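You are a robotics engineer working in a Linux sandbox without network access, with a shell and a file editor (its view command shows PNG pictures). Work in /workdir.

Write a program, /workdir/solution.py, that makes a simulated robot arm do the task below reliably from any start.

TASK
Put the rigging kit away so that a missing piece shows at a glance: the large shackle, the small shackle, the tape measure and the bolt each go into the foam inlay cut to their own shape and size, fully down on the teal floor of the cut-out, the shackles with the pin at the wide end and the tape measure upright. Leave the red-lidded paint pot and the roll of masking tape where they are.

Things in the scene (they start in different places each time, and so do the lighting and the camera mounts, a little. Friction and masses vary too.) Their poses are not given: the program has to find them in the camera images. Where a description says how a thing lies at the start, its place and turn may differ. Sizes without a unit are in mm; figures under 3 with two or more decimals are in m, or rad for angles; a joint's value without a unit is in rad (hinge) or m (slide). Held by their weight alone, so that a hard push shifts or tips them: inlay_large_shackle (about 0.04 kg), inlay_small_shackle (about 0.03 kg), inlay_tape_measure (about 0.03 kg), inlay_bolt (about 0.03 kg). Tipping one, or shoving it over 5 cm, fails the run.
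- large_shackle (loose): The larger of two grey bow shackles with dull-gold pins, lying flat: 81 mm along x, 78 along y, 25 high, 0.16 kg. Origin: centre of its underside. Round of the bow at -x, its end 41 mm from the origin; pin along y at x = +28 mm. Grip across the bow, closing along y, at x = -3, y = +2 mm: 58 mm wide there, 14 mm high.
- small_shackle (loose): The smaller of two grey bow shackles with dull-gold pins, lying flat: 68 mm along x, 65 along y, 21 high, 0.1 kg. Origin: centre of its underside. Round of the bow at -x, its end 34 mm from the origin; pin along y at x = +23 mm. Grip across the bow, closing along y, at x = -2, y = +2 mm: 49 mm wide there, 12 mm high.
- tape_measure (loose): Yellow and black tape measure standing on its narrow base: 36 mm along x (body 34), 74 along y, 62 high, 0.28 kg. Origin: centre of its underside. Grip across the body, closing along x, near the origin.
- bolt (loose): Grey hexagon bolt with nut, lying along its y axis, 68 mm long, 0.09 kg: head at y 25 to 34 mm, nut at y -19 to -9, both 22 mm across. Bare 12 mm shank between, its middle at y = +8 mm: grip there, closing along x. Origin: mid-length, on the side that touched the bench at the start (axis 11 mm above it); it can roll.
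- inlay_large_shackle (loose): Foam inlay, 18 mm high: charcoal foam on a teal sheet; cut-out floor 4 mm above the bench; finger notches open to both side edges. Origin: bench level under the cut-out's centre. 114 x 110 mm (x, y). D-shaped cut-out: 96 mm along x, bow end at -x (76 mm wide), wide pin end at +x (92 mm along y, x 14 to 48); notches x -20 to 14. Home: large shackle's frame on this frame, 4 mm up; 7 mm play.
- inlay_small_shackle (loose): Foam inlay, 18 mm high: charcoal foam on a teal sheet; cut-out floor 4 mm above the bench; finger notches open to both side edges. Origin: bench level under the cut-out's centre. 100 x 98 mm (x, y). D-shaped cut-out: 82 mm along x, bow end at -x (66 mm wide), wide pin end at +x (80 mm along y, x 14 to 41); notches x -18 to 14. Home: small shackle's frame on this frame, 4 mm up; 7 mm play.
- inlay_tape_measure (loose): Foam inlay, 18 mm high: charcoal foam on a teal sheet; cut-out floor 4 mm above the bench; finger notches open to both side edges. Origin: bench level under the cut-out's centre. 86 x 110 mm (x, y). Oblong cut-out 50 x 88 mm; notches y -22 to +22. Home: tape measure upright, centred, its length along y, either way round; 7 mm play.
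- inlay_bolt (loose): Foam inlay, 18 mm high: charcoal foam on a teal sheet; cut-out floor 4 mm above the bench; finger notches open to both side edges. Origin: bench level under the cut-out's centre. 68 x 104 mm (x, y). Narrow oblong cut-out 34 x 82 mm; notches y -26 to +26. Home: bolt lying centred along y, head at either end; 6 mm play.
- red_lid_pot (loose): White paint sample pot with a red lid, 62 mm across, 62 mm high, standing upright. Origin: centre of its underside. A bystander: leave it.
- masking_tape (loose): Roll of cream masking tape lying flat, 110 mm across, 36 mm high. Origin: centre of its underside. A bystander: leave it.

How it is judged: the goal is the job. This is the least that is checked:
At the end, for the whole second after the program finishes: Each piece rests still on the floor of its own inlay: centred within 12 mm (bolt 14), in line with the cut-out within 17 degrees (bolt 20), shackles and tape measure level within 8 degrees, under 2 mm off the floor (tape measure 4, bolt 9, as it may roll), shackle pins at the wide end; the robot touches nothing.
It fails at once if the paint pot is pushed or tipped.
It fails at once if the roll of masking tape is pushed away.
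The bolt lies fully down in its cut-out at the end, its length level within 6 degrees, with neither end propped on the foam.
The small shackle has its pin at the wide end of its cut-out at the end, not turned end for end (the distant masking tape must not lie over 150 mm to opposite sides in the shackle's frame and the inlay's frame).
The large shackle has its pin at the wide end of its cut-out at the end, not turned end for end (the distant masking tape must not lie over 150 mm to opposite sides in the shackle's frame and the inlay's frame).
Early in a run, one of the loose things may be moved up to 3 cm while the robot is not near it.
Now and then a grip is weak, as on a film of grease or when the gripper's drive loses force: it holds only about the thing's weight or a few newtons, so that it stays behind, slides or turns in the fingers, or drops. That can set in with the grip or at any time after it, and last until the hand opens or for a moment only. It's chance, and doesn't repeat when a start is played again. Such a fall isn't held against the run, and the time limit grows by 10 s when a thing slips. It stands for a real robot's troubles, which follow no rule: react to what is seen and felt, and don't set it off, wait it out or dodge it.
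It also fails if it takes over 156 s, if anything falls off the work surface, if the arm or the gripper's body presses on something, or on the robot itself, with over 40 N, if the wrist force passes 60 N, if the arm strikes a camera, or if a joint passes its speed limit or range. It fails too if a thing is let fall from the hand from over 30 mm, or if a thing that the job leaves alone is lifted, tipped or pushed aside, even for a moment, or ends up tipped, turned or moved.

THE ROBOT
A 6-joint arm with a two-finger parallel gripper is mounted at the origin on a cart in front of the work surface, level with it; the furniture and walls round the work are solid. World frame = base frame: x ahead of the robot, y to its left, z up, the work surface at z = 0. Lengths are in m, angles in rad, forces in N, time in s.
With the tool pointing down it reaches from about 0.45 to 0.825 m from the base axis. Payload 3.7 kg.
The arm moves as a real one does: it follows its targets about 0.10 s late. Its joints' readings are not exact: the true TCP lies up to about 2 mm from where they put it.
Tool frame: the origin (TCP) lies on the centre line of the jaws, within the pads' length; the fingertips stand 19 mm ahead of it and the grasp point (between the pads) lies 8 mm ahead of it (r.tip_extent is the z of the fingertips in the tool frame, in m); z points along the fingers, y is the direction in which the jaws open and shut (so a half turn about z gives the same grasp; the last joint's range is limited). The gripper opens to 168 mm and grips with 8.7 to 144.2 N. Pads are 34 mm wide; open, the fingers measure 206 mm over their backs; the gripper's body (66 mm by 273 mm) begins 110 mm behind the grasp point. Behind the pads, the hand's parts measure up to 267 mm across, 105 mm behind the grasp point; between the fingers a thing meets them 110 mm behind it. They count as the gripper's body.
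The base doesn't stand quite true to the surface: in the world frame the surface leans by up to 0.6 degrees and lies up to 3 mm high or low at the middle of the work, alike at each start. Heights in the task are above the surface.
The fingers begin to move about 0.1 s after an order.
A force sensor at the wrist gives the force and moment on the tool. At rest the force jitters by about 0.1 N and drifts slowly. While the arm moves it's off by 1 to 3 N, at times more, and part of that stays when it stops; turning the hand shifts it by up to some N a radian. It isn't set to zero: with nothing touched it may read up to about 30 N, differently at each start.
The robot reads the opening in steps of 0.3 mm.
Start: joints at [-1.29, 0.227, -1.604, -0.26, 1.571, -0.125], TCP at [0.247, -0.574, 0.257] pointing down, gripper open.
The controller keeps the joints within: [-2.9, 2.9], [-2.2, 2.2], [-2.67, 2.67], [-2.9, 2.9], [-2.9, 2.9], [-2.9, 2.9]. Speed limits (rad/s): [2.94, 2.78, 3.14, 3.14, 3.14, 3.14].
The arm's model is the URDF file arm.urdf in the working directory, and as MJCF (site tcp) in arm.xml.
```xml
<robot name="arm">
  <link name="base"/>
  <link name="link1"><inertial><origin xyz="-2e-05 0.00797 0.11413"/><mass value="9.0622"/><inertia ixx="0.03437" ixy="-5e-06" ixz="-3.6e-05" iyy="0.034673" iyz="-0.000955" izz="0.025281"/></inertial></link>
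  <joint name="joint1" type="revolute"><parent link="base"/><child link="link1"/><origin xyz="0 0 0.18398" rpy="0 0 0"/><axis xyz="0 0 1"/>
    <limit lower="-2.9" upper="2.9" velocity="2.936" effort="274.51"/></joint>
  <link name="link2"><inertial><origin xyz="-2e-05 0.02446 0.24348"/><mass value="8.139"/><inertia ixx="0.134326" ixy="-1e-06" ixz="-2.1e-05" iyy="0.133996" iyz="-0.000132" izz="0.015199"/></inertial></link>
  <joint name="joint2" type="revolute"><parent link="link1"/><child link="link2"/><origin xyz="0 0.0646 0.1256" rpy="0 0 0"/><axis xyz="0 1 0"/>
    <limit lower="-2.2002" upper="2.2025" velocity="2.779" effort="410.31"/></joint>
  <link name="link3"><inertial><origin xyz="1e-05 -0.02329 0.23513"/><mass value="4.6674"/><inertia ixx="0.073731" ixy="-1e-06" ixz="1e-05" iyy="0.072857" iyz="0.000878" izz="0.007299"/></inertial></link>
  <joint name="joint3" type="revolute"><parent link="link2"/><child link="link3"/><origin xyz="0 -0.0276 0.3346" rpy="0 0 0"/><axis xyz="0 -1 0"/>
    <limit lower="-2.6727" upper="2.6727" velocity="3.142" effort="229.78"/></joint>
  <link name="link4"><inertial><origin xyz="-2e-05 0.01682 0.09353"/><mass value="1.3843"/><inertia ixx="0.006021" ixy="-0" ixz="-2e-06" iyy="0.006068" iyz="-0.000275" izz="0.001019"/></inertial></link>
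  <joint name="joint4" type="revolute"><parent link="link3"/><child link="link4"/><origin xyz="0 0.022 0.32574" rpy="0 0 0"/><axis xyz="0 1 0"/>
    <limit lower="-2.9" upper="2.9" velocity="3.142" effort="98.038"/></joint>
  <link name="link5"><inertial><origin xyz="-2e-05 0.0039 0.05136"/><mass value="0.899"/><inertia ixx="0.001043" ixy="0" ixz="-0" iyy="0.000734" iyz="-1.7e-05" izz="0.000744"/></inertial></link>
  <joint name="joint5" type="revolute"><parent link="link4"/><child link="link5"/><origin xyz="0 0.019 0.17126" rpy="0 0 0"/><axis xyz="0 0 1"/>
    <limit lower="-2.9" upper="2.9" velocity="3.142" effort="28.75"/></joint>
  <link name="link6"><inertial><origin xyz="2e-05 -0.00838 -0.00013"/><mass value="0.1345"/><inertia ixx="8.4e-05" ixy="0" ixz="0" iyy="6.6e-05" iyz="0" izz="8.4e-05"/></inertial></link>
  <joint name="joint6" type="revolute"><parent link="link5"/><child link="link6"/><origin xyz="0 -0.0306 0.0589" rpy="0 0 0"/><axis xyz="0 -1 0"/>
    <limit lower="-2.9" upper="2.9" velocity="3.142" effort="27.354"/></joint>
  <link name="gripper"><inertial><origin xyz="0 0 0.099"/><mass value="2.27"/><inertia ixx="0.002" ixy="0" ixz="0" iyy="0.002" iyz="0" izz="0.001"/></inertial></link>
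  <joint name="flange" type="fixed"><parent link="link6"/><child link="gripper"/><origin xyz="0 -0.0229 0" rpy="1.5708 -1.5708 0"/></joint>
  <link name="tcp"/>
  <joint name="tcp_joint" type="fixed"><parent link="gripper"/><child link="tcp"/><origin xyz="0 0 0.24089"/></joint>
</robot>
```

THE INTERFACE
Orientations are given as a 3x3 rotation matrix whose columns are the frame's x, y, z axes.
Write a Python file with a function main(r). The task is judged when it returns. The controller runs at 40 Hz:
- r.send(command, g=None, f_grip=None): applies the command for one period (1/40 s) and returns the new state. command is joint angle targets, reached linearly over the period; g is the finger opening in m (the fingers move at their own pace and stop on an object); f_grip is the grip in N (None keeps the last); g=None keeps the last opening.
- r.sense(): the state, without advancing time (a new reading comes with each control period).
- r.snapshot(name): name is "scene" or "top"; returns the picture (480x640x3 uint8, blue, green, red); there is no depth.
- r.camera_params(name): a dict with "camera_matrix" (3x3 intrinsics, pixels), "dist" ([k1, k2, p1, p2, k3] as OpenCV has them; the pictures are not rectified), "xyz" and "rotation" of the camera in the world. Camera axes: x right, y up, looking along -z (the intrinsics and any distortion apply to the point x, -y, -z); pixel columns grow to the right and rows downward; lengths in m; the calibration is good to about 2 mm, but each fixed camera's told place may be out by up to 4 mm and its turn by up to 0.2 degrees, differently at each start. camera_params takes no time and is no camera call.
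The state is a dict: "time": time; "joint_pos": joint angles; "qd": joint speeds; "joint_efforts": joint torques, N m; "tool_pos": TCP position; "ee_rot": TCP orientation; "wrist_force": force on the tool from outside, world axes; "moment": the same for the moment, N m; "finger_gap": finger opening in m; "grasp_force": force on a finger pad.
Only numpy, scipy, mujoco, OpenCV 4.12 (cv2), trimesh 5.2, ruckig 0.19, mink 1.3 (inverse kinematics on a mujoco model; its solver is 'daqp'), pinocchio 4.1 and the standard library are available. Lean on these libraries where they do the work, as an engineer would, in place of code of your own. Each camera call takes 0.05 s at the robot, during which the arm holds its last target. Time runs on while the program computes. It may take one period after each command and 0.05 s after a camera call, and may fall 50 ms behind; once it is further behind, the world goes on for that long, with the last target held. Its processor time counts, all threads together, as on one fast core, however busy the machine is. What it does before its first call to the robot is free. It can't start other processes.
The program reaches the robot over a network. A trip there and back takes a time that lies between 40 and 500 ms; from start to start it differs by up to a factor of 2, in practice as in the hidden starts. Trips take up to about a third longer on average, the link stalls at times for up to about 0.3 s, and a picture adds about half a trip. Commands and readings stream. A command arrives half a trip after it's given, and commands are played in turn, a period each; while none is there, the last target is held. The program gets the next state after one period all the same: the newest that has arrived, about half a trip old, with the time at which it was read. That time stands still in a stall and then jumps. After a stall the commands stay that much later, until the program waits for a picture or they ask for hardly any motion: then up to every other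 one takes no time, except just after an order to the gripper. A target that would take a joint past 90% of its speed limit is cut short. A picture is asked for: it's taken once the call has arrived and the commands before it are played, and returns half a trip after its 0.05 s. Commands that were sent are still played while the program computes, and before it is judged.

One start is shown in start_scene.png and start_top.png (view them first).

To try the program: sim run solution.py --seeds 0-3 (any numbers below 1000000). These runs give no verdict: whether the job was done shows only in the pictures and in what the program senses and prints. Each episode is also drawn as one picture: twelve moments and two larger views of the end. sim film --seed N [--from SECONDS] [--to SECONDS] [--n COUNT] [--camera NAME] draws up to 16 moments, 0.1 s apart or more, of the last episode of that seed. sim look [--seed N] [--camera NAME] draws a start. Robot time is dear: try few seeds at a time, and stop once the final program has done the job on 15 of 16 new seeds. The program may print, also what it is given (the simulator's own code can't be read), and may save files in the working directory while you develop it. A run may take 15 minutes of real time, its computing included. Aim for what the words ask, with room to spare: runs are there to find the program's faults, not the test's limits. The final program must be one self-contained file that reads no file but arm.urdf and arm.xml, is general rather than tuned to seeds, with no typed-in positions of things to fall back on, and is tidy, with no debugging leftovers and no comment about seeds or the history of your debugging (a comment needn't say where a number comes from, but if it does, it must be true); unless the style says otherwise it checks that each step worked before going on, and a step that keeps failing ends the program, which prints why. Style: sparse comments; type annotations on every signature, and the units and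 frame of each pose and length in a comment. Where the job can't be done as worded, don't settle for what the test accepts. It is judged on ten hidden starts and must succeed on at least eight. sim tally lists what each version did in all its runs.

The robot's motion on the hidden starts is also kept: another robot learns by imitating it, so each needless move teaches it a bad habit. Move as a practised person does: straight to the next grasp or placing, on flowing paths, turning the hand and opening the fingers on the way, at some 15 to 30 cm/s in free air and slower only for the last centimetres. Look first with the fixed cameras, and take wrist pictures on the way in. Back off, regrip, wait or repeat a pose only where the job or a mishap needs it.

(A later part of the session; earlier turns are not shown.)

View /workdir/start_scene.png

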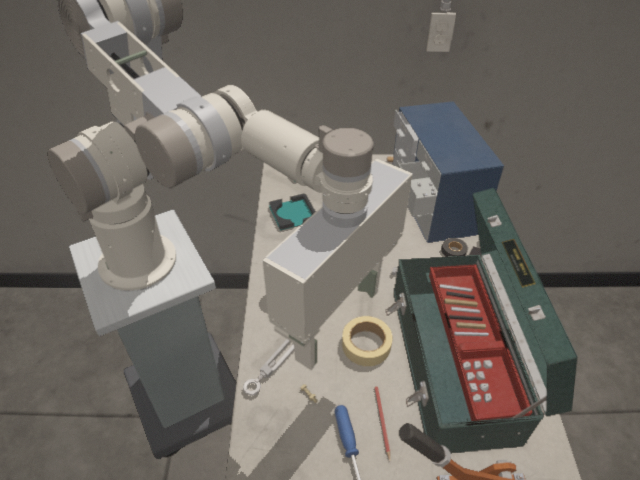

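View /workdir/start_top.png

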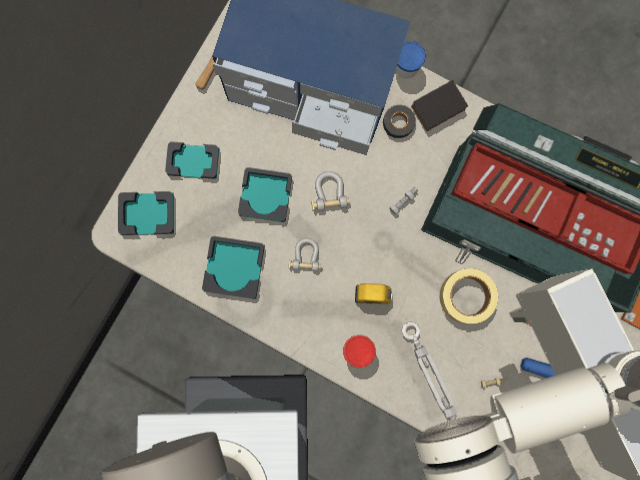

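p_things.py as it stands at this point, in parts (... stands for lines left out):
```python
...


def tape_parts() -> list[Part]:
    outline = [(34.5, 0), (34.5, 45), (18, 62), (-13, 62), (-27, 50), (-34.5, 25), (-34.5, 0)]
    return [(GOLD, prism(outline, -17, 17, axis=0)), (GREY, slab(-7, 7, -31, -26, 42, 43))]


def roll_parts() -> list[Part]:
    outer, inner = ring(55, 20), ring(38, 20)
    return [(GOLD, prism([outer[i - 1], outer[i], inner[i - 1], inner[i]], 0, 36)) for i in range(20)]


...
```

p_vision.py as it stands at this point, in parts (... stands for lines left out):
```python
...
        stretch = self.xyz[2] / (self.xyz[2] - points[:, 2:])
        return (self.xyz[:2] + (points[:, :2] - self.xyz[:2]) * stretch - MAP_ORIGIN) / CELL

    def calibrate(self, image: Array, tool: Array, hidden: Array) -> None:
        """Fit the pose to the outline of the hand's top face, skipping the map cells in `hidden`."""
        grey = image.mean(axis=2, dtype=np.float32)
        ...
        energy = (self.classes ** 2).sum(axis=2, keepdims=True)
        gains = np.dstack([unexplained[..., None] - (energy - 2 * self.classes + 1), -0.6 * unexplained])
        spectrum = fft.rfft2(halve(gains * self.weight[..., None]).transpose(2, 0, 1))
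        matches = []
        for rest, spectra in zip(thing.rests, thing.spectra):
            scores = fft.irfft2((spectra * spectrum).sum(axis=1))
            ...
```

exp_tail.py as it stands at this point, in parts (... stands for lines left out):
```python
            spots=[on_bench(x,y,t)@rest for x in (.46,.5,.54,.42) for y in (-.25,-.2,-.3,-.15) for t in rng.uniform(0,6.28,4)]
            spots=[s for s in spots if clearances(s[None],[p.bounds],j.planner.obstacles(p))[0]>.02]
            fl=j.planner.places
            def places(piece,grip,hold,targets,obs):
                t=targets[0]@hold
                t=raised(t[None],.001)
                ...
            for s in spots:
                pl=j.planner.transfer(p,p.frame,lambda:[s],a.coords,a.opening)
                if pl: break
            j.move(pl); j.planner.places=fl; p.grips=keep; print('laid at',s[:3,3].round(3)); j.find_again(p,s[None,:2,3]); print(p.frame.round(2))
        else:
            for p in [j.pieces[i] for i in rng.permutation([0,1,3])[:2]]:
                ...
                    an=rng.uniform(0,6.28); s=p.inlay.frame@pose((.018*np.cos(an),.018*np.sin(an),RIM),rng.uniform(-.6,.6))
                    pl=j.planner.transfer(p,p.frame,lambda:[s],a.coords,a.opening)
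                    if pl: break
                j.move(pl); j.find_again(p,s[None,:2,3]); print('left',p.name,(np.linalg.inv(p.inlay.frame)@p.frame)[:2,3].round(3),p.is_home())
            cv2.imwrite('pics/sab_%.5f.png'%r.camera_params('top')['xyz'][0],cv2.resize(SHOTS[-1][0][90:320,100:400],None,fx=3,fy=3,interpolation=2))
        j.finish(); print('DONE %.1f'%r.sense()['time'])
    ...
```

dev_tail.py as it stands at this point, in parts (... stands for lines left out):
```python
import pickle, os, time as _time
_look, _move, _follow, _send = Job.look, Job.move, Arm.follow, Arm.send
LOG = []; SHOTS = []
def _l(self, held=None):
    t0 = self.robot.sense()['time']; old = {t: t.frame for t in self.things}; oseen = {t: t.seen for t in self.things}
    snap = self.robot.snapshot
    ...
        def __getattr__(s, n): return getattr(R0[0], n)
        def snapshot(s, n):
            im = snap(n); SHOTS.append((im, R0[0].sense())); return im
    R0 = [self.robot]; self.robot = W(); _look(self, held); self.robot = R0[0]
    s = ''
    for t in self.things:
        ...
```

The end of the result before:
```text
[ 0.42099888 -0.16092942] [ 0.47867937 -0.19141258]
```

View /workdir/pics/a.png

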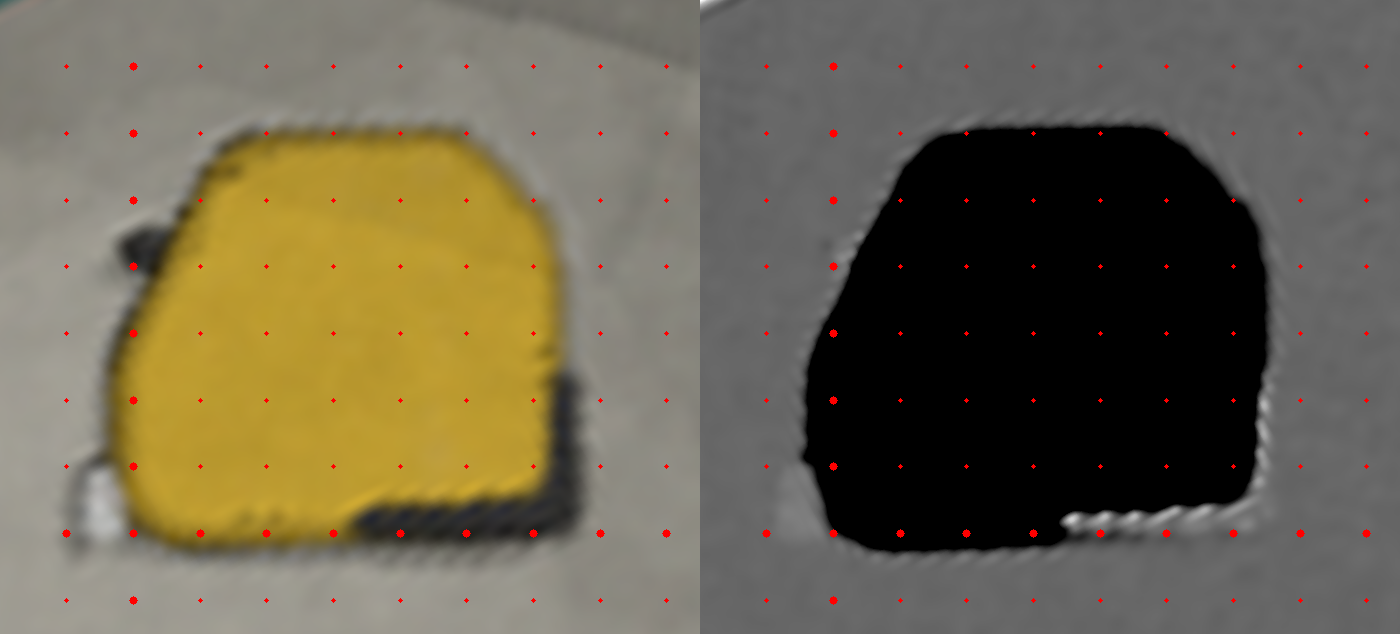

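```bash
cd /workdir; python - <<'E'
from sub import sub
s=open('p_things.py').read()
i=s.index('    outline = [(34.5'); j=s.index('\n\ndef roll_parts')
s=s[:i]+'''    outline = [(-29, 1), (-33, 11), (-33, 26), (-18, 57), (-13, 62), (21, 62), (33, 49), (34.5, 35), (33.5, 6), (2, 0)]
    hook, button = slab(-10, 10, -37, -33, 0, 12), slab(-8, 8, -30, -25, 45, 46)
    return [(GREY, hook), (GOLD, prism(outline, -17, 17, axis=0)), (GREY, button)]
'''+s[j:]
open('p_things.py','w').write(s)

s=open('p_vision.py').read()
i=s.index("        matches = []"); 
s=s[:i]+'''        best = None
        for index, (rest, spectra) in enumerate(zip(thing.rests, thing.spectra)):
            if index == 1 and best.score > 0.85:
                break
            scores = fft.irfft2((spectra * spectrum).sum(axis=1))
            peaks = scores.max(axis=(1, 2))
            turns = np.nonzero((peaks >= np.roll(peaks, 1)) & (peaks >= np.roll(peaks, -1)))[0]
            # Outlines that look much the same at several turns are told apart at full resolution.
            for turn in [t for t in turns[np.argsort(-peaks[turns])][:4] if peaks[t] >= peaks.max() - 0.1 * abs(peaks.max())]:
                cell = np.array(np.unravel_index(scores[turn].argmax(), scores[turn].shape))
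                apparent = MAP_ORIGIN + (2 * cell + 0.5) * CELL
                height = apply(rest, thing.points)[:, 2].mean()
                x, y = apparent + (self.camera.xyz[:2] - apparent) * height / self.camera.xyz[2]
                match = self.refine(thing, on_bench(x, y, SEARCH_YAWS[turn]) @ rest, scene)
                if best is None or match.score > best.score:
                    best = match
        return best


'''
s=s.replace('''    def calibrate(self''','''    def ray(self, point: Array) -> Array:
        """Direction of a world point in the camera's frame."""
        return (point - self.xyz) @ self.rotation

    def along(self, ray: Array, z: float) -> Array:
        """World point at height `z` in the direction `ray`."""
        direction = self.rotation @ ray
        return self.xyz + direction * (z - self.xyz[2]) / direction[2]

    def calibrate(self''')
open('p_vision.py','w').write(s)

# arm: slow down rather than fail; pre-check reach along routes
sub('p_kin.py','''        if q is None or np.abs(q - self.q).max() > 2.75 * DT:
            raise Failure(f"the arm cannot follow its path at {coords[:3].round(3)}")
        self.q, self.coords = q, coords
        self.state = self.robot.send(q, self.opening, GRIP_FORCE)
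''','''        if q is None or (np.abs(q) > JOINT_LIMITS + 0.02).any():
            raise Failure(f"the arm cannot follow its path at {coords[:3].round(3)}")
        periods = int(np.abs(q - self.q).max() / (JOINT_SPEED * DT)) + 1
        for target in np.linspace(self.q, q, periods + 1)[1:]:
            self.state = self.robot.send(target, self.opening, GRIP_FORCE)
        self.q, self.coords = q, coords
''')
sub('p_kin.py','TIP = 19','JOINT_SPEED = 2.55  # rad/s\nTIP = 19')
sub('p_kin.py','''change[3:] * (1, 2, 2)''','''change[3:] * (1, 2.5, 2.5)''')
sub('p_kin.py','''held: float | None = None) -> str:
        """Returns "done", "touched" (met something on the way down) or "lost" (a `held` width closed up).
''','''holding: bool = False) -> str:
        """Returns "done", "touched" (met something on the way down) or "lost" (the held piece is gone).
''')
sub('p_kin.py','''if held is not None and self.state["finger_gap"] < held - min(0.015, 0.6 * held):''','''if holding and self.empty():''')
sub('p_kin.py','''    def await_fingers(self, done: Callable[[dict[str, Any]], bool]) -> bool:''','''    def empty(self) -> bool:
        """Whether the closing fingers have met nothing."""
        return self.state["finger_gap"] < self.opening + 2 * MM

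    def await_fingers(self, done: Callable[[], bool]) -> bool:''')
sub('p_kin.py','done(self.state)','done()')

sub('p_plan.py','''        nearest = min(0.43, np.hypot(*start[:2]) - 0.012, np.hypot(*goal[:2]) - 0.012)
''','')
sub('p_plan.py','''            if np.hypot(*samples[:, :2].T).min() < nearest:
                continue
''','')
sub('p_plan.py','''(hand_boxes(gaps[1]), left > 0.02)]''','''
                      (hand_boxes(gaps[1]), (left > 0.02) & (ahead > 0.002))]''')
sub('p_plan.py','(ahead > 0.03)), \n','(ahead > 0.03)),\n')
sub('p_plan.py','''                   for movers, when in checks if when.any()):
                return path
''','''                   for movers, when in checks if when.any()):
                underway = samples[np.minimum(left, ahead) > 0.02]
                if all(self.kinematics.reach(coords) is not None for coords in underway[::3]):
                    return path
''')
sub('p_plan.py','(gap, grip.opening), obstacles)','(gap, grip.opening), self.obstacles(None))')
sub('p_plan.py','''        self.fingers =''','''        self.squeeze = self.width * MM - SPARE
        self.contacts = apply(pose(np.array(self.centre) * MM, np.radians(self.yaw)),
                              np.outer((-0.5, 0.5), (0, self.width * MM, 0)))
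        self.fingers =''')
sub('p_plan.py','# opening beyond the piece\'s width',"# the fingers open and close this far beyond the piece's width")
s=open('p_plan.py').read()
i=s.index('    def is_home'); j=s.index('def either')
s=s[:i]+'''    def settle(self, inlays: list[Thing]) -> None:
        """Work out how high and how aslant the piece lies on whatever foam is under it."""
        rest = pose((0, 0, self.rest_height() - self.frame[2, 3] + bench_z(self.frame[:2, 3]))) @ self.frame
        points = apply(rest, self.hull_points)
        ground = np.max([relief(inlay, points) for inlay in inlays], axis=0) + bench_z(rest[:2, 3])
        levers = np.c_[np.ones(len(points)), points[:, :2] - rest[:2, 3]]
        weight_at = np.r_[1, rest[:2, :3] @ self.centre_of_mass]
        plane = optimize.linprog(weight_at, -levers, points[:, 2] - ground, bounds=[(None, None), (-1, 1), (-1, 1)]).x
        self.frame, self.slope = pose((0, 0, plane[0])) @ rest, plane[1:]

    def is_upright(self) -> bool:
        return self.frame[2, 2] > 0.9

    def is_home(self) -> bool:
        """Centred, in line, the right way up, and level on the floor of its cut-out."""
        relative = np.linalg.inv(self.inlay.frame) @ self.frame
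        turn = wrap(yaw_of(relative), np.pi if self.symmetric else 2 * np.pi)
        return (self.is_upright() and np.linalg.norm(relative[:2, 3]) < 11 * MM and abs(turn) < np.radians(15)
                and relative[2, 3] < FLOOR + 2 * MM and np.linalg.norm(self.slope) < 0.06)


def relief(inlay: Thing, points: Array) -> Array:
    """Height of an inlay under world points. The foam is taken 2 mm short, for the camera's error."""
    heights = np.zeros((200, 200), np.uint8)
    for _, solid in inlay.parts:
        cv2.fillConvexPoly(heights, cv2.convexHull(np.rint(solid[:, :2] + 100).astype(np.int32)), solid[:, 2].max())
    x, y = np.clip(np.rint(apply(np.linalg.inv(inlay.frame), points)[:, :2] / MM + 100), 0, 199).astype(int).T
    return cv2.erode(heights, np.ones((5, 5)))[y, x] * MM


'''+s[j:]
s=s.replace('''        rest = pose((0, 0, self.rest_height() - self.frame[2, 3] + bench_z(self.frame[:2, 3]))) @ self.frame
        points = apply(rest, self.hull_points)
''','''        rest = raised(self.frame[None], -lowest(self.frame[None], self.points))[0]
        points = apply(rest, self.samples)
''')
s=s.replace("weight_at = np.r_[1, rest[:2, :3] @ self.centre_of_mass]\n        plane = optimize.linprog(weight_at, -levers,","plane = optimize.linprog([1, 0, 0], -levers,")
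s=s.replace('''    attempts: int = 0
''','''    attempts: int = 0

    def __post_init__(self) -> None:
        super().__post_init__()
        self.slope = np.zeros(2)  # rise per m along world x and y, when it lies propped up
        pairs = [np.linspace(points[:, None], points[None], 9).reshape(-1, 3) for _, points in self.parts]
        points = np.vstack(pairs)
        points = points[np.argsort(points[:, 2])]
        self.samples = points[np.unique(np.rint(points / (2.5, 2.5, 20)), axis=0, return_index=True)[1]] * MM
''')
i=s.index("            usable = tools[:, 2, 2]"); j=s.index('    def places')
s=s[:i]+'''            contacts = apply(source, grip.contacts)
            contact_height = (contacts[:, 2] + (contacts[:, :2] - source[:2, 3]) @ piece.slope).min()
            usable = tools[:, 2, 2] < -0.6
            # A piece that lies on an inlay is taken from just above its floor or its foam.
            for level in (0, FLOOR, RIM + 2 * MM - tip)[:3 if piece.attempts else 1]:
                overlap = contact_height - bench_z(source[:2, 3]) - tip - level
                if usable.any() and level >= 0 and overlap > -3.5 * MM:
                    lifted = raised(tools, level)
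                    costs = penalty + self.crowding(lifted, grip, obstacles) + 600 * max(0, 2 * MM - overlap)
                    out += [(cost, grip, tool) for cost, tool in zip(costs[usable], lifted[usable]) if cost < np.inf]
                    usable &= costs == np.inf
        return sorted(out, key=lambda option: option[0])

'''+s[j:]
s=s.replace('''                drop = lowest(frames, piece.points) - floor
''','''                drop = lowest(frames, piece.points) - floor - 0.8 * piece.radius * np.linalg.norm(piece.slope)
''')
open('p_plan.py','w').write(s)

s=open('p_task.py').read()
s=s.replace('def look(self, held: Piece | None = None)','def look(self, held: Piece | None = None, sought: Thing | None = None)')
s=s.replace('''        self.camera.calibrate(image, self.kinematics.tool(q), silhouette(self.camera, self.kinematics.arm_solids(q)))
''','''        self.recalibrate(image, q, held)
''')
s=s.replace('''            if thing.frame is None:
                missing.append(thing)
            elif''','''            if thing.frame is None or thing is sought:
                missing.append(thing)
            elif''')
s=s.replace('''
    def accept(''','''        for piece in self.pieces:
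            if piece.attempts and piece.seen == state["time"]:
                inlays = [other.inlay for other in self.pieces]
                piece.settle(inlays)
                piece.frame = view.refine(piece, piece.frame, things).frame
                piece.settle(inlays)

    def recalibrate(self, image: Array, q: Array, held: Piece | None) -> None:
        """Improve the camera's pose, and move what was seen before along with it."""
        rays = {thing: self.camera.ray(thing.frame[:3, 3]) for thing in self.things if thing.seen > -np.inf}
        tool = self.kinematics.tool(q)
        self.camera.calibrate(image, tool, silhouette(self.camera, self.kinematics.arm_solids(q)))
        for thing, ray in rays.items():
            change = self.camera.along(ray, thing.frame[2, 3]) - thing.frame[:3, 3]
            if thing is held:  # the fingers centre it along their closing direction
                change -= tool[:3, 1] * (change @ tool[:3, 1])
            thing.frame = pose(change) @ thing.frame

    def accept(''')
s=s.replace('''0.5)

        for piece''','''0.5)
        for piece''')
s=s.replace("thing.frame) > 7 * MM:\n            self.settled","thing.frame) > 10 * MM:\n            self.settled")
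s=s.replace("def step_aside(self, areas: list[Array])","def step_aside(self, areas: list[Array], sought: Thing | None = None)")
s=s.replace('''                    self.look()
                    return''','''                    self.look(sought=sought)
                    return''')
s=s.replace("held=gaps[0]","holding=True").replace("held=width","holding=True")
s=s.replace("piece.frame[2, 2] > 0.9","piece.is_upright()")
i=s.index('    def grasp'); j=s.index('    def deliver')
s=s[:i]+'''    def grasp(self, plan: Plan) -> bool:
        """Close on the piece, looking round meanwhile; True if the width and the force are right."""
        arm = self.arm
        for _ in range(2):
            arm.order_fingers(plan.grip.squeeze)
            self.look(held=plan.piece)
            firm = arm.await_fingers(lambda: arm.state["grasp_force"] > 0.7 * GRIP_FORCE or arm.empty())
            if abs(arm.state["finger_gap"] - plan.grip.width * MM) > 9 * MM:
                break
            if firm:
                return True
            self.release(plan)
        return False

    def release(self, plan: Plan) -> None:
        self.arm.order_fingers(plan.grip.opening)
        self.look(held=plan.piece)
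        if not self.arm.await_fingers(lambda: self.arm.state["finger_gap"] > plan.grip.opening - 4 * MM):
            print(f"the fingers did not open fully from the {plan.piece.name}")

'''+s[j:]
i=s.index('    def find_again'); j=s.index('    def move')
s=s[:i]+'''    def find(self, thing: Thing, near: Array) -> None:
        """Locate a thing that is somewhere around the world point `near`, uncovering more and more bench."""
        thing.seen = -np.inf
        for area in (prism(ring(0.06) + near[:2], 0, 0.02), prism(ring(0.13) + near[:2], 0, 0.02), WORK_AREA[:4]):
            self.step_aside([area], sought=thing)
            if thing.seen > -np.inf:
                return
        raise Failure(f"the {thing.name} cannot be found")

'''+s[j:]
s=s.replace("self.find_again(piece, piece.frame[None, :2, 3])","self.find(piece, piece.frame[:3, 3])").replace("self.find_again(plan.piece, plan.piece.frame[None, :2, 3])","self.find(plan.piece, plan.piece.frame[:3, 3])")
s=s.replace('''self.find_again(piece, self.arm.state["tool_pos"][None, :2])''','''self.find(piece, self.arm.state["tool_pos"])''')
s=s.replace("self.find_again(thing, WORK_AREA[:4, :2])","self.find(thing, WORK_AREA.mean(axis=0))")
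s=s.replace('''FLOOR * (plan.targets == piece.homes)), -np.inf
''','''FLOOR * (plan.targets == piece.homes)), -np.inf
        piece.slope = np.zeros(2)
''')
open('p_task.py','w').write(s)
s=open('exp_tail.py').read().replace("j.find_again(p,s[None,:2,3])","j.find(p,s[:3,3])").replace("j.move(pl); j.planner.places=fl;","rel=j.release; j.release=lambda pl:(setattr(p,'frame',s),rel(pl)); j.move(pl); j.release=rel; j.planner.places=fl;").replace("p.is_home())","p.is_home(),p.slope.round(2),p.frame[2,3].round(4))"); open('exp_tail.py','w').write(s)
sub('dev_tail.py','def _l(self, held=None):','def _l(self, held=None, sought=None):'); sub('dev_tail.py','_look(self, held)','_look(self, held, sought)')
E
sh build.sh; export OMP_NUM_THREADS=1; python - <<'E'
from t8 import *
import time
r=RR('0.33756'); j=Job(r); p=j.pieces[2]; p.attempts=1; print([len(p.samples) for p in j.pieces])
for r.k in (0,1,2,5,7,9,14):
    t=time.process_time(); j.look(sought=p); print(p.frame[:3,3].round(3),p.frame[2,:3].round(1),round(np.degrees(yaw_of(p.frame))),p.slope.round(2),'%.2f'%(time.process_time()-t))
print(j.planner.restage(p,j.arm.coords,.1))
E
python t5.py 2>&1 | grep data/; for i in 1 2 3; do python t6.py $i 100 > data/o$i.txt 2>&1 & done; wait; grep -hv ^restage data/o?.txt
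```

```text
[933, 639, 612, 240]
[ 0.399 -0.179  0.001] [0. 0. 1.] 24 [-0. -0.] 0.34
[ 0.399 -0.178  0.001] [0. 0. 1.] 24 [-0. -0.] 0.08
[ 0.399 -0.178  0.001] [0. 0. 1.] 24 [-0. -0.] 0.10
[ 0.448 -0.175  0.018] [1. 0. 0.] -116 [0.53 1.  ] 0.19
[ 0.448 -0.176  0.018] [1. 0. 0.] -116 [0.52 1.  ] 0.15
[ 0.448 -0.176  0.018] [1. 0. 0.] -115 [0.51 1.  ] 0.26
[ 0.448 -0.176  0.018] [1. 0. 0.] -115 [0.51 1.  ] 0.25
Plan(piece=Piece(name='tape measure', parts=[(2, array([[-10., -37.,   0.],
       [-10., -33.,   0.],
       [ 10., -37.,   0.],
       [ 10., -33.,   0.],
       [-10., -37.,  12.],
       [-10., -33.,  12.],
       [ 10., -37.,  12.],
       [ 10., -33.,  12.]])), (1, array([[-17. , -29. ,   1. ],
       [-17. , -33. ,  11. ],
       [-17. , -33. ,  26. ],
       [-17. , -18. ,  57. ],
       [-17. , -13. ,  62. ],
       [-17. ,  21. ,  62. ],
       [-17. ,  33. ,  49. ],
       [-17. ,  34.5,  35. ],
       [-17. ,  33.5,   6. ],
       [-17. ,   2. ,   0. ],
       [ 17. , -29. ,   1. ],
       [ 17. , -33. ,  11. ],
       [ 17. , -33. ,  26. ],
       [ 17. , -18. ,  57. ],
       [ 17. , -13. ,  62. ],
       [ 17. ,  21. ,  62. ],
       [ 17. ,  33. ,  49. ],
       [ 17. ,  34.5,  35. ],
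       [ 17. ,  33.5,   6. ],
       [ 17. ,   2. ,   0. ]])), (2, array([[ -8., -30.,  45.],
       [ -8., -25.,  45.],
       [  8., -30.,  45.],
       [  8., -25.,  45.],
       [ -8., -30.,  46.],
       [ -8., -25.,  46.],
       [  8., -30.,  46.],
       [  8., -25.,  46.]]))], rests=[array([[1., 0., 0., 0.],
       [0., 1., 0., 0.],
       [0., 0., 1., 0.],
       [0., 0., 0., 1.]]), array([[ 2.22044605e-16, -0.00000000e+00, -1.00000000e+00,
         3.10000000e-02],
       [ 0.00000000e+00,  1.00000000e+00, -0.00000000e+00,
         0.00000000e+00],
       [ 1.00000000e+00,  0.00000000e+00,  2.22044605e-16,
         1.70000000e-02],
       [ 0.00000000e+00,  0.00000000e+00,  0.00000000e+00,
         1.00000000e+00]]), array([[ 2.22044605e-16,  0.00000000e+00,  1.00000000e+00,
        -3.10000000e-02],
       [ 0.00000000e+00,  1.00000000e+00,  0.00000000e+00,
         0.00000000e+00],
       [-1.00000000e+00,  0.00000000e+00,  2.22044605e-16,
         1.70000000e-02],
       [ 0.00000000e+00,  0.00000000e+00,  0.00000000e+00,
         1.00000000e+00]])], frame=array([[-9.47512697e-17,  9.04382950e-01,  4.26721783e-01,
         4.48396035e-01],
       [-2.00813355e-16, -4.26721783e-01,  9.04382950e-01,
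        -1.76234670e-01],
       [ 1.00000000e+00,  0.00000000e+00,  2.22044605e-16,
         1.79970836e-02],
       [ 0.00000000e+00,  0.00000000e+00,  0.00000000e+00,
         1.00000000e+00]]), seen=39.3417, inlay=Thing(name='tape measure inlay', parts=[(0, array([[-43., -55.,   3.],
       [-43.,  55.,   3.],
       [ 43., -55.,   3.],
       [ 43.,  55.,   3.],
       [-43., -55.,   4.],
       [-43.,  55.,   4.],
       [ 43., -55.,   4.],
       [ 43.,  55.,   4.]])), (2, array([[-43., -44.,   4.],
       [-43., -55.,   4.],
       [ 43., -44.,   4.],
       [ 43., -55.,   4.],
       [-43., -44.,  18.],
       [-43., -55.,  18.],
       [ 43., -44.,  18.],
       [ 43., -55.,  18.]])), (2, array([[-25., -22.,   4.],
       [-25., -55.,   4.],
       [-43., -22.,   4.],
       [-43., -55.,   4.],
       [-25., -22.,  18.],
       [-25., -55.,  18.],
       [-43., -22.,  18.],
       [-43., -55.,  18.]])), (2, array([[ 25., -22.,   4.],
       [ 25., -55.,   4.],
       [ 43., -22.,   4.],
       [ 43., -55.,   4.],
       [ 25., -22.,  18.],
       [ 25., -55.,  18.],
       [ 43., -22.,  18.],
       [ 43., -55.,  18.]])), (2, array([[-43.,  44.,   4.],
       [-43.,  55.,   4.],
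       [ 43.,  44.,   4.],
       [ 43.,  55.,   4.],
       [-43.,  44.,  18.],
       [-43.,  55.,  18.],
       [ 43.,  44.,  18.],
       [ 43.,  55.,  18.]])), (2, array([[-25.,  22.,   4.],
       [-25.,  55.,   4.],
       [-43.,  22.,   4.],
       [-43.,  55.,   4.],
       [-25.,  22.,  18.],
       [-25.,  55.,  18.],
       [-43.,  22.,  18.],
       [-43.,  55.,  18.]])), (2, array([[25., 22.,  4.],
       [25., 55.,  4.],
       [43., 22.,  4.],
       [43., 55.,  4.],
       [25., 22., 18.],
       [25., 55., 18.],
       [43., 22., 18.],
       [43., 55., 18.]]))], rests=[array([[1., 0., 0., 0.],
       [0., 1., 0., 0.],
       [0., 0., 1., 0.],
       [0., 0., 0., 1.]])], frame=array([[ 9.95814465e-01,  9.13977606e-02,  0.00000000e+00,
         4.93133766e-01],
       [-9.13977606e-02,  9.95814465e-01,  0.00000000e+00,
         1.16801514e-01],
       [ 0.00000000e+00,  0.00000000e+00,  1.00000000e+00,
         7.46805431e-04],
       [ 0.00000000e+00,  0.00000000e+00,  0.00000000e+00,
         1.00000000e+00]]), seen=39.3417), grips=[Grip(centre=(0, 0, 38), yaw=90, width=34.5, tip=22, cost=0.0, pitches=(0, 12, 24, 36, -12, -24, -36), rolls=(0,)), Grip(centre=(0, 0.7, 27), yaw=0, width=66, tip=18, cost=0.6, pitches=(0, 10, 20, 32, 45, -10, -20, -32, -45), rolls=(0,))], leans=(), symmetric=True, misses=[], attempts=1), grip=Grip(centre=(0, 0.7, 27), yaw=0, width=66, tip=18, cost=0.6, pitches=(0, 10, 20, 32, 45, -10, -20, -32, -45), rolls=(0,)), approach=array([[ 2.46634234e-01, -5.73810679e-01,  2.56959007e-01,
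        -1.16504450e+00,  1.18572937e-03,  1.61630628e-04],
       [ 2.46684960e-01, -5.73710442e-01,  2.56917126e-01,
        -1.16523888e+00,  1.00513244e-03,  1.61593518e-04],
       [ 2.46786753e-01, -5.73509298e-01,  2.56833084e-01,
        -1.16562894e+00,  6.42731240e-04,  1.61519050e-04],
       [ 2.46947498e-01, -5.73191664e-01,  2.56700369e-01,
        -1.16624490e+00,  7.04488523e-05,  1.61401455e-04],
       [ 2.47173009e-01, -5.72746050e-01,  2.56514182e-01,
        -1.16710904e+00, -7.32414566e-04,  1.61236479e-04],
       [ 2.47467793e-01, -5.72163551e-01,  2.56270802e-01,
        -1.16823863e+00, -1.78190459e-03,  1.61020826e-04],
       [ 2.47835425e-01, -5.71437104e-01,  2.55967276e-01,
        -1.16964736e+00, -3.09074739e-03,  1.60751879e-04],
       [ 2.48278767e-01, -5.70561054e-01,  2.55601243e-01,
        -1.17134621e+00, -4.66912862e-03,  1.60427546e-04],
       [ 2.48800106e-01, -5.69530879e-01,  2.55170814e-01,
        -1.17334393e+00, -6.52519749e-03,  1.60046153e-04],
       [ 2.49401258e-01, -5.68342992e-01,  2.54674489e-01,
        -1.17564749e+00, -8.66541670e-03,  1.59606372e-04],
       [ 2.50083637e-01, -5.66994601e-01,  2.54111102e-01,
        -1.17826231e+00, -1.10948180e-02,  1.59107168e-04],
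       [ 2.50848308e-01, -5.65483598e-01,  2.53479772e-01,
        -1.18119246e+00, -1.38171961e-02,  1.58547762e-04],
       [ 2.51696032e-01, -5.63808480e-01,  2.52779871e-01,
        -1.18444087e+00, -1.68352608e-02,  1.57927597e-04],
       [ 2.52627301e-01, -5.61968278e-01,  2.52010995e-01,
        -1.18800941e+00, -2.01507585e-02,  1.57246315e-04],
       [ 2.53642361e-01, -5.59962501e-01,  2.51172937e-01,
        -1.19189903e+00, -2.37645724e-02,  1.56503733e-04],
       [ 2.54741243e-01, -5.57791092e-01,  2.50265676e-01,
        -1.19610985e+00, -2.76768055e-02,  1.55699830e-04],
       [ 2.55923775e-01, -5.55454389e-01,  2.49289350e-01,
        -1.20064121e+00, -3.18868514e-02,  1.54834732e-04],
       [ 2.57189606e-01, -5.52953087e-01,  2.48244252e-01,
        -1.20549176e+00, -3.63934538e-02,  1.53908696e-04],
       [ 2.58538213e-01, -5.50288216e-01,  2.47130811e-01,
        -1.21065951e+00, -4.11947599e-02,  1.52922103e-04],
       [ 2.59968923e-01, -5.47461109e-01,  2.45949584e-01,
        -1.21614186e+00, -4.62883655e-02,  1.51875447e-04],
       [ 2.61480916e-01, -5.44473386e-01,  2.44701248e-01,
        -1.22193568e+00, -5.16713553e-02,  1.50769328e-04],
       [ 2.63073240e-01, -5.41326927e-01,  2.43386589e-01,
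        -1.22803733e+00, -5.73403397e-02,  1.49604440e-04],
       [ 2.64744819e-01, -5.38023859e-01,  2.42006496e-01,
        -1.23444267e+00, -6.32914862e-02,  1.48381573e-04],
       [ 2.66494460e-01, -5.34566540e-01,  2.40561952e-01,
        -1.24114714e+00, -6.95205491e-02,  1.47101599e-04],
       [ 2.68320861e-01, -5.30957539e-01,  2.39054033e-01,
        -1.24814576e+00, -7.60228958e-02,  1.45765469e-04],
       [ 2.70222621e-01, -5.27199630e-01,  2.37483897e-01,
        -1.25543313e+00, -8.27935311e-02,  1.44374210e-04],
       [ 2.72198240e-01, -5.23295775e-01,  2.35852782e-01,
        -1.26300353e+00, -8.98271189e-02,  1.42928918e-04],
       [ 2.74246129e-01, -5.19249112e-01,  2.34161998e-01,
        -1.27085086e+00, -9.71180034e-02,  1.41430756e-04],
       [ 2.76364615e-01, -5.15062947e-01,  2.32412927e-01,
        -1.27896871e+00, -1.04660228e-01,  1.39880947e-04],
       [ 2.78551945e-01, -5.10740746e-01,  2.30607017e-01,
        -1.28735037e+00, -1.12447551e-01,  1.38280775e-04],
       [ 2.80806292e-01, -5.06286119e-01,  2.28745777e-01,
        -1.29598883e+00, -1.20473465e-01,  1.36631575e-04],
       [ 2.83125757e-01, -5.01702818e-01,  2.26830774e-01,
        -1.30487682e+00, -1.28731212e-01,  1.34934738e-04],
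       [ 2.85508374e-01, -4.96994726e-01,  2.24863631e-01,
        -1.31400680e+00, -1.37213795e-01,  1.33191701e-04],
       [ 2.87952116e-01, -4.92165850e-01,  2.22846022e-01,
        -1.32337100e+00, -1.45913993e-01,  1.31403947e-04],
       [ 2.90454896e-01, -4.87220316e-01,  2.20779670e-01,
        -1.33296144e+00, -1.54824377e-01,  1.29573003e-04],
       [ 2.93014571e-01, -4.82162356e-01,  2.18666344e-01,
        -1.34276989e+00, -1.63937319e-01,  1.27700436e-04],
       [ 2.95628946e-01, -4.76996308e-01,  2.16507857e-01,
        -1.35278794e+00, -1.73245002e-01,  1.25787854e-04],
       [ 2.98295776e-01, -4.71726606e-01,  2.14306062e-01,
        -1.36300700e+00, -1.82739438e-01,  1.23836896e-04],
       [ 3.01012771e-01, -4.66357779e-01,  2.12062848e-01,
        -1.37341829e+00, -1.92412471e-01,  1.21849240e-04],
       [ 3.03777597e-01, -4.60894436e-01,  2.09780145e-01,
        -1.38401286e+00, -2.02255791e-01,  1.19826593e-04],
       [ 3.06587879e-01, -4.55341271e-01,  2.07459912e-01,
        -1.39478162e+00, -2.12260945e-01,  1.17770691e-04],
       [ 3.09441206e-01, -4.49703050e-01,  2.05104140e-01,
        -1.40571531e+00, -2.22419344e-01,  1.15683299e-04],
       [ 3.12335129e-01, -4.43984610e-01,  2.02714852e-01,
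        -1.41680457e+00, -2.32722274e-01,  1.13566209e-04],
       [ 3.15267167e-01, -4.38190853e-01,  2.00294094e-01,
        -1.42803988e+00, -2.43160902e-01,  1.11421235e-04],
       [ 3.18234810e-01, -4.32326741e-01,  1.97843941e-01,
        -1.43941163e+00, -2.53726290e-01,  1.09250214e-04],
       [ 3.21235519e-01, -4.26397290e-01,  1.95366487e-01,
        -1.45091008e+00, -2.64409397e-01,  1.07055003e-04],
       [ 3.24266728e-01, -4.20407570e-01,  1.92863852e-01,
        -1.46252541e+00, -2.75201093e-01,  1.04837479e-04],
       [ 3.27325849e-01, -4.14362695e-01,  1.90338172e-01,
        -1.47424770e+00, -2.86092163e-01,  1.02599536e-04],
       [ 3.30410274e-01, -4.08267821e-01,  1.87791601e-01,
        -1.48606694e+00, -2.97073315e-01,  1.00343082e-04],
       [ 3.33517372e-01, -4.02128142e-01,  1.85226309e-01,
        -1.49797307e+00, -3.08135192e-01,  9.80700398e-05],
       [ 3.36644499e-01, -3.95948887e-01,  1.82644482e-01,
        -1.50995595e+00, -3.19268373e-01,  9.57823460e-05],
       [ 3.39788993e-01, -3.89735313e-01,  1.80048316e-01,
        -1.52200537e+00, -3.30463387e-01,  9.34819465e-05],
       [ 3.42948182e-01, -3.83492704e-01,  1.77440018e-01,
        -1.53411111e+00, -3.41710716e-01,  9.11707974e-05],
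       [ 3.46119381e-01, -3.77226362e-01,  1.74821804e-01,
        -1.54626286e+00, -3.53000801e-01,  8.88508622e-05],
       [ 3.49299896e-01, -3.70941611e-01,  1.72195898e-01,
        -1.55845032e+00, -3.64324056e-01,  8.65241113e-05],
       [ 3.52487028e-01, -3.64643784e-01,  1.69564529e-01,
        -1.57066313e+00, -3.75670868e-01,  8.41925198e-05],
       [ 3.55678072e-01, -3.58338228e-01,  1.66929931e-01,
        -1.58289093e+00, -3.87031607e-01,  8.18580665e-05],
       [ 3.58870320e-01, -3.52030292e-01,  1.64294338e-01,
        -1.59512335e+00, -3.98396633e-01,  7.95227322e-05],
       [ 3.62061064e-01, -3.45725328e-01,  1.61659987e-01,
        -1.60735000e+00, -4.09756304e-01,  7.71884983e-05],
       [ 3.65247597e-01, -3.39428687e-01,  1.59029113e-01,
        -1.61956051e+00, -4.21100981e-01,  7.48573455e-05],
       [ 3.68427213e-01, -3.33145712e-01,  1.56403950e-01,
        -1.63174452e+00, -4.32421036e-01,  7.25312522e-05],
       [ 3.71597214e-01, -3.26881737e-01,  1.53786725e-01,
        -1.64389169e+00, -4.43706858e-01,  7.02121931e-05],
       [ 3.74754908e-01, -3.20642081e-01,  1.51179661e-01,
        -1.65599169e+00, -4.54948863e-01,  6.79021378e-05],
       [ 3.77897610e-01, -3.14432048e-01,  1.48584974e-01,
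        -1.66803425e+00, -4.66137497e-01,  6.56030492e-05],
       [ 3.81022650e-01, -3.08256918e-01,  1.46004870e-01,
        -1.68000913e+00, -4.77263248e-01,  6.33168823e-05],
       [ 3.84127367e-01, -3.02121944e-01,  1.43441545e-01,
        -1.69190614e+00, -4.88316648e-01,  6.10455823e-05],
       [ 3.87209119e-01, -2.96032351e-01,  1.40897180e-01,
        -1.70371514e+00, -4.99288284e-01,  5.87910835e-05],
       [ 3.90265277e-01, -2.89993331e-01,  1.38373946e-01,
        -1.71542607e+00, -5.10168805e-01,  5.65553074e-05],
       [ 3.93293236e-01, -2.84010034e-01,  1.35873995e-01,
        -1.72702894e+00, -5.20948929e-01,  5.43401616e-05],
       [ 3.96290409e-01, -2.78087571e-01,  1.33399461e-01,
        -1.73851385e+00, -5.31619448e-01,  5.21475376e-05],
       [ 3.99254233e-01, -2.72231004e-01,  1.30952460e-01,
        -1.74987096e+00, -5.42171242e-01,  4.99793098e-05],
       [ 4.02182174e-01, -2.66445344e-01,  1.28535085e-01,
        -1.76109057e+00, -5.52595281e-01,  4.78373335e-05],
       [ 4.05071722e-01, -2.60735547e-01,  1.26149408e-01,
        -1.77216307e+00, -5.62882638e-01,  4.57234433e-05],
       [ 4.07920402e-01, -2.55106508e-01,  1.23797473e-01,
        -1.78307896e+00, -5.73024494e-01,  4.36394514e-05],
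       [ 4.10725769e-01, -2.49563057e-01,  1.21481298e-01,
        -1.79382888e+00, -5.83012147e-01,  4.15871456e-05],
       [ 4.13485415e-01, -2.44109951e-01,  1.19202872e-01,
        -1.80440360e+00, -5.92837023e-01,  3.95682880e-05],
       [ 4.16196969e-01, -2.38751875e-01,  1.16964152e-01,
        -1.81479404e+00, -6.02490684e-01,  3.75846123e-05],
       [ 4.18858102e-01, -2.33493431e-01,  1.14767059e-01,
        -1.82499127e+00, -6.11964838e-01,  3.56378227e-05],
       [ 4.21466529e-01, -2.28339136e-01,  1.12613483e-01,
        -1.83498653e+00, -6.21251346e-01,  3.37295912e-05],
       [ 4.24020010e-01, -2.23293414e-01,  1.10505270e-01,
        -1.84477125e+00, -6.30342238e-01,  3.18615558e-05],
       [ 4.26516356e-01, -2.18360592e-01,  1.08444230e-01,
        -1.85433703e+00, -6.39229718e-01,  3.00353183e-05],
       [ 4.28953431e-01, -2.13544891e-01,  1.06432125e-01,
        -1.86367568e+00, -6.47906180e-01,  2.82524418e-05],
       [ 4.31329154e-01, -2.08850424e-01,  1.04470675e-01,
        -1.87277925e+00, -6.56364216e-01,  2.65144483e-05],
       [ 4.33641503e-01, -2.04281183e-01,  1.02561547e-01,
        -1.88163996e+00, -6.64596629e-01,  2.48228167e-05],
       [ 4.35888521e-01, -1.99841038e-01,  1.00706358e-01,
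        -1.89025034e+00, -6.72596451e-01,  2.31789791e-05],
       [ 4.38068316e-01, -1.95533726e-01,  9.89066691e-02,
        -1.89860312e+00, -6.80356947e-01,  2.15843190e-05],
       [ 4.40179069e-01, -1.91362843e-01,  9.71639832e-02,
        -1.90669135e+00, -6.87871640e-01,  2.00401677e-05],
       [ 4.42219036e-01, -1.87331834e-01,  9.54797402e-02,
        -1.91450832e+00, -6.95134320e-01,  1.85478012e-05],
       [ 4.44186552e-01, -1.83443989e-01,  9.38553141e-02,
        -1.92204767e+00, -7.02139061e-01,  1.71084370e-05],
       [ 4.46080038e-01, -1.79702428e-01,  9.22920084e-02,
        -1.92930334e+00, -7.08880243e-01,  1.57232301e-05],
       [ 4.47898007e-01, -1.76110092e-01,  9.07910521e-02,
        -1.93626964e+00, -7.15352565e-01,  1.43932695e-05],
       [ 4.49639065e-01, -1.72669731e-01,  8.93535946e-02,
        -1.94294122e+00, -7.21551073e-01,  1.31195736e-05],
       [ 4.51301924e-01, -1.69383894e-01,  8.79807006e-02,
        -1.94931315e+00, -7.27471175e-01,  1.19030858e-05],
       [ 4.52885403e-01, -1.66254913e-01,  8.66733442e-02,
        -1.95538090e+00, -7.33108669e-01,  1.07446693e-05],
       [ 4.54388439e-01, -1.63284889e-01,  8.54324033e-02,
        -1.96114041e+00, -7.38459771e-01,  9.64510194e-06],
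       [ 4.55810095e-01, -1.60475674e-01,  8.42586522e-02,
        -1.96658807e+00, -7.43521142e-01,  8.60506978e-06],
       [ 4.57149566e-01, -1.57828856e-01,  8.31527541e-02,
        -1.97172080e+00, -7.48289921e-01,  7.62516058e-06],
       [ 4.58406195e-01, -1.55345737e-01,  8.21152530e-02,
        -1.97653609e+00, -7.52763764e-01,  6.70585625e-06],
       [ 4.59579478e-01, -1.53027310e-01,  8.11464120e-02,
        -1.98103201e+00, -7.56940880e-01,  5.84752446e-06],
       [ 4.60669082e-01, -1.50874234e-01,  8.02281913e-02,
        -1.98520728e+00, -7.60820084e-01,  5.05040906e-06],
       [ 4.61674858e-01, -1.48886803e-01,  7.93123137e-02,
        -1.98906133e+00, -7.64400844e-01,  4.31461922e-06],
       [ 4.62596859e-01, -1.47064915e-01,  7.83571723e-02,
        -1.99259435e+00, -7.67683345e-01,  3.64011675e-06],
       [ 4.63435357e-01, -1.45408028e-01,  7.73312962e-02,
        -1.99580740e+00, -7.70668563e-01,  3.02670144e-06],
       [ 4.64190872e-01, -1.43915117e-01,  7.62122405e-02,
        -1.99870247e+00, -7.73358345e-01,  2.47399355e-06],
       [ 4.64864198e-01, -1.42584615e-01,  7.49855250e-02,
        -2.00128259e+00, -7.75755514e-01,  1.98141294e-06],
       [ 4.65456435e-01, -1.41414344e-01,  7.36436189e-02,
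        -2.00355200e+00, -7.77863994e-01,  1.54815335e-06],
       [ 4.65969039e-01, -1.40401430e-01,  7.21849710e-02,
        -2.00551625e+00, -7.79688965e-01,  1.17315044e-06],
       [ 4.66403874e-01, -1.39542188e-01,  7.06130801e-02,
        -2.00718250e+00, -7.81237063e-01,  8.55040720e-07],
       [ 4.66763287e-01, -1.38831983e-01,  6.89356021e-02,
        -2.00855974e+00, -7.82516642e-01,  5.92107288e-07],
       [ 4.67050209e-01, -1.38265019e-01,  6.71634838e-02,
        -2.00965920e+00, -7.83538142e-01,  3.82205196e-07],
       [ 4.67268306e-01, -1.37834056e-01,  6.53101091e-02,
        -2.01049493e+00, -7.84314610e-01,  2.22653159e-07],
       [ 4.67422207e-01, -1.37529945e-01,  6.33904263e-02,
        -2.01108466e+00, -7.84862528e-01,  1.10064680e-07],
       [ 4.67517907e-01, -1.37340841e-01,  6.14199836e-02,
        -2.01145138e+00, -7.85203237e-01,  4.00543189e-08],
       [ 4.67563607e-01, -1.37250537e-01,  5.94136491e-02,
        -2.01162649e+00, -7.85365937e-01,  6.62193232e-09],
       [ 4.67572659e-01, -1.37232651e-01,  5.73826453e-02,
        -2.01166118e+00, -7.85398163e-01, -4.44089210e-16],
       [ 4.67572659e-01, -1.37232651e-01,  5.53265505e-02,
        -2.01166118e+00, -7.85398163e-01, -4.44089210e-16],
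       [ 4.67572659e-01, -1.37232651e-01,  5.32599287e-02,
        -2.01166118e+00, -7.85398163e-01, -4.44089210e-16],
       [ 4.67572659e-01, -1.37232651e-01,  5.12040963e-02,
        -2.01166118e+00, -7.85398163e-01, -4.44089210e-16],
       [ 4.67572659e-01, -1.37232651e-01,  4.91792982e-02,
        -2.01166118e+00, -7.85398163e-01, -4.44089210e-16],
       [ 4.67572659e-01, -1.37232651e-01,  4.72044038e-02,
        -2.01166118e+00, -7.85398163e-01, -4.44089210e-16],
       [ 4.67572659e-01, -1.37232651e-01,  4.52966460e-02,
        -2.01166118e+00, -7.85398163e-01, -4.44089210e-16],
       [ 4.67572659e-01, -1.37232651e-01,  4.34714047e-02,
        -2.01166118e+00, -7.85398163e-01, -4.44089210e-16],
       [ 4.67572659e-01, -1.37232651e-01,  4.17420335e-02,
        -2.01166118e+00, -7.85398163e-01, -4.44089210e-16],
       [ 4.67572659e-01, -1.37232651e-01,  4.01197281e-02,
        -2.01166118e+00, -7.85398163e-01, -4.44089210e-16],
       [ 4.67572659e-01, -1.37232651e-01,  3.86134368e-02,
        -2.01166118e+00, -7.85398163e-01, -4.44089210e-16],
       [ 4.67572659e-01, -1.37232651e-01,  3.72298112e-02,
        -2.01166118e+00, -7.85398163e-01, -4.44089210e-16],
       [ 4.67572659e-01, -1.37232651e-01,  3.59731967e-02,
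        -2.01166118e+00, -7.85398163e-01, -4.44089210e-16],
       [ 4.67572659e-01, -1.37232651e-01,  3.48456616e-02,
        -2.01166118e+00, -7.85398163e-01, -4.44089210e-16],
       [ 4.67572659e-01, -1.37232651e-01,  3.38470639e-02,
        -2.01166118e+00, -7.85398163e-01, -4.44089210e-16],
       [ 4.67572659e-01, -1.37232651e-01,  3.29751544e-02,
        -2.01166118e+00, -7.85398163e-01, -4.44089210e-16],
       [ 4.67572659e-01, -1.37232651e-01,  3.22257152e-02,
        -2.01166118e+00, -7.85398163e-01, -4.44089210e-16],
       [ 4.67572659e-01, -1.37232651e-01,  3.15927316e-02,
        -2.01166118e+00, -7.85398163e-01, -4.44089210e-16],
       [ 4.67572659e-01, -1.37232651e-01,  3.10685965e-02,
        -2.01166118e+00, -7.85398163e-01, -4.44089210e-16],
       [ 4.67572659e-01, -1.37232651e-01,  3.06443453e-02,
        -2.01166118e+00, -7.85398163e-01, -4.44089210e-16],
       [ 4.67572659e-01, -1.37232651e-01,  3.03099186e-02,
        -2.01166118e+00, -7.85398163e-01, -4.44089210e-16],
       [ 4.67572659e-01, -1.37232651e-01,  3.00544526e-02,
        -2.01166118e+00, -7.85398163e-01, -4.44089210e-16],
       [ 4.67572659e-01, -1.37232651e-01,  2.98665916e-02,
        -2.01166118e+00, -7.85398163e-01, -4.44089210e-16],
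       [ 4.67572659e-01, -1.37232651e-01,  2.97348214e-02,
        -2.01166118e+00, -7.85398163e-01, -4.44089210e-16],
       [ 4.67572659e-01, -1.37232651e-01,  2.96478204e-02,
        -2.01166118e+00, -7.85398163e-01, -4.44089210e-16],
       [ 4.67572659e-01, -1.37232651e-01,  2.95948208e-02,
        -2.01166118e+00, -7.85398163e-01, -4.44089210e-16],
       [ 4.67572659e-01, -1.37232651e-01,  2.95659765e-02,
        -2.01166118e+00, -7.85398163e-01, -4.44089210e-16],
       [ 4.67572659e-01, -1.37232651e-01,  2.95527273e-02,
        -2.01166118e+00, -7.85398163e-01, -4.44089210e-16],
       [ 4.67572659e-01, -1.37232651e-01,  2.95481464e-02,
        -2.01166118e+00, -7.85398163e-01, -4.44089210e-16],
       [ 4.67572659e-01, -1.37232651e-01,  2.95472490e-02,
        -2.01166118e+00, -7.85398163e-01, -4.44089210e-16],
       [ 4.67572659e-01, -1.37232651e-01,  2.95472117e-02,
        -2.01166118e+00, -7.85398163e-01, -4.44089210e-16]]), targets=<function Planner.restage.<locals>.<lambda> at 0x7f9f4b70fe20>, cost=np.float64(3.899501528418453))
the hand has no room to move the large shackle [(array([ 0.419, -0.428]), 152, array([0.562, 0.145]), -9)] [ 0.43 -0.04  0.04 -1.7  -0.09  0.  ]
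the hand has no room to move the large shackle [(array([ 0.419, -0.428]), 152, array([0.499, 0.099]), -10)] [ 0.44 -0.07  0.04  1.44  0.09 -0.  ]
the hand has no room to move the tape measure [(array([ 0.419, -0.428]), -3, array([ 0.659, -0.113]), 6)] [ 0.49 -0.03  0.04 -2.44  0.   -0.  ]
the hand has no room to move the large shackle [(array([ 0.419, -0.428]), 152, array([ 0.437, -0.069]), -8)] [ 0.64  0.1   0.05 -0.06 -0.37 -0.  ]
[('fail', 4), ('n', 78), ('pathreach', 1), ('restage', 3), (('bolt', 0), 43), (('bolt', 1), 35), (('measure', 0), 49), (('measure', 1), 28), (('shackle', 0), 6), (('shackle', 1), 3), (('shackle', 10), 2), (('shackle', 2), 12), (('shackle', 3), 10), (('shackle', 4), 51), (('shackle', 5), 28), (('shackle', 6), 8), (('shackle', 7), 8), (('shackle', 8), 20), (('shackle', 9), 8)] [0.03 0.2  0.73]
the hand has no room to move the tape measure [(array([ 0.612, -0.246]), 24, array([ 0.659, -0.113]), 6)] [ 0.63  0.05  0.04  0.    0.   -0.  ]
the hand has no room to move the large shackle [(array([ 0.419, -0.428]), 152, array([ 0.459, -0.087]), -2)] [ 0.64 -0.05  0.04 -0.02  0.   -0.  ]
the hand has no room to move the tape measure [(array([ 0.612, -0.246]), 24, array([0.562, 0.149]), 174)] [ 0.69  0.07  0.04 -1.75  0.   -0.  ]
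[('fail', 3), ('n', 81), ('restage', 5), (('bolt', 0), 43), (('bolt', 1), 38), (('measure', 0), 45), (('measure', 1), 34), (('shackle', 0), 15), (('shackle', 1), 2), (('shackle', 10), 1), (('shackle', 2), 8), (('shackle', 3), 16), (('shackle', 4), 46), (('shackle', 5), 25), (('shackle', 6), 6), (('shackle', 7), 8), (('shackle', 8), 27), (('shackle', 9), 12)] [0.03 0.18 0.55]
the hand has no room to move the large shackle [(array([ 0.419, -0.428]), 152, array([ 0.547, -0.055]), 1)] [ 0.68 -0.02  0.05 -0.1  -0.37 -0.  ]
the hand has no room to move the tape measure [(array([ 0.612, -0.246]), 24, array([0.642, 0.098]), -3)] [ 0.62 -0.06  0.04 -0.01 -0.12 -0.  ]
the hand has no room to move the large shackle [(array([ 0.419, -0.428]), 152, array([0.703, 0.064]), -11)] [ 0.54  0.13  0.04 -1.48 -0.09 -0.  ]
the hand has no room to move the large shackle [(array([ 0.419, -0.428]), 152, array([0.494, 0.081]), 10)] [ 0.62 -0.06  0.04 -0.02  0.   -0.  ]
[('fail', 4), ('n', 84), ('restage', 3), (('bolt', 0), 52), (('bolt', 1), 32), (('measure', 0), 65), (('measure', 1), 18), (('shackle', 0), 20), (('shackle', 1), 3), (('shackle', 10), 2), (('shackle', 2), 16), (('shackle', 3), 6), (('shackle', 4), 46), (('shackle', 5), 25), (('shackle', 6), 10), (('shackle', 7), 3), (('shackle', 8), 21), (('shackle', 9), 16)] [0.03 0.15 0.42]
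```

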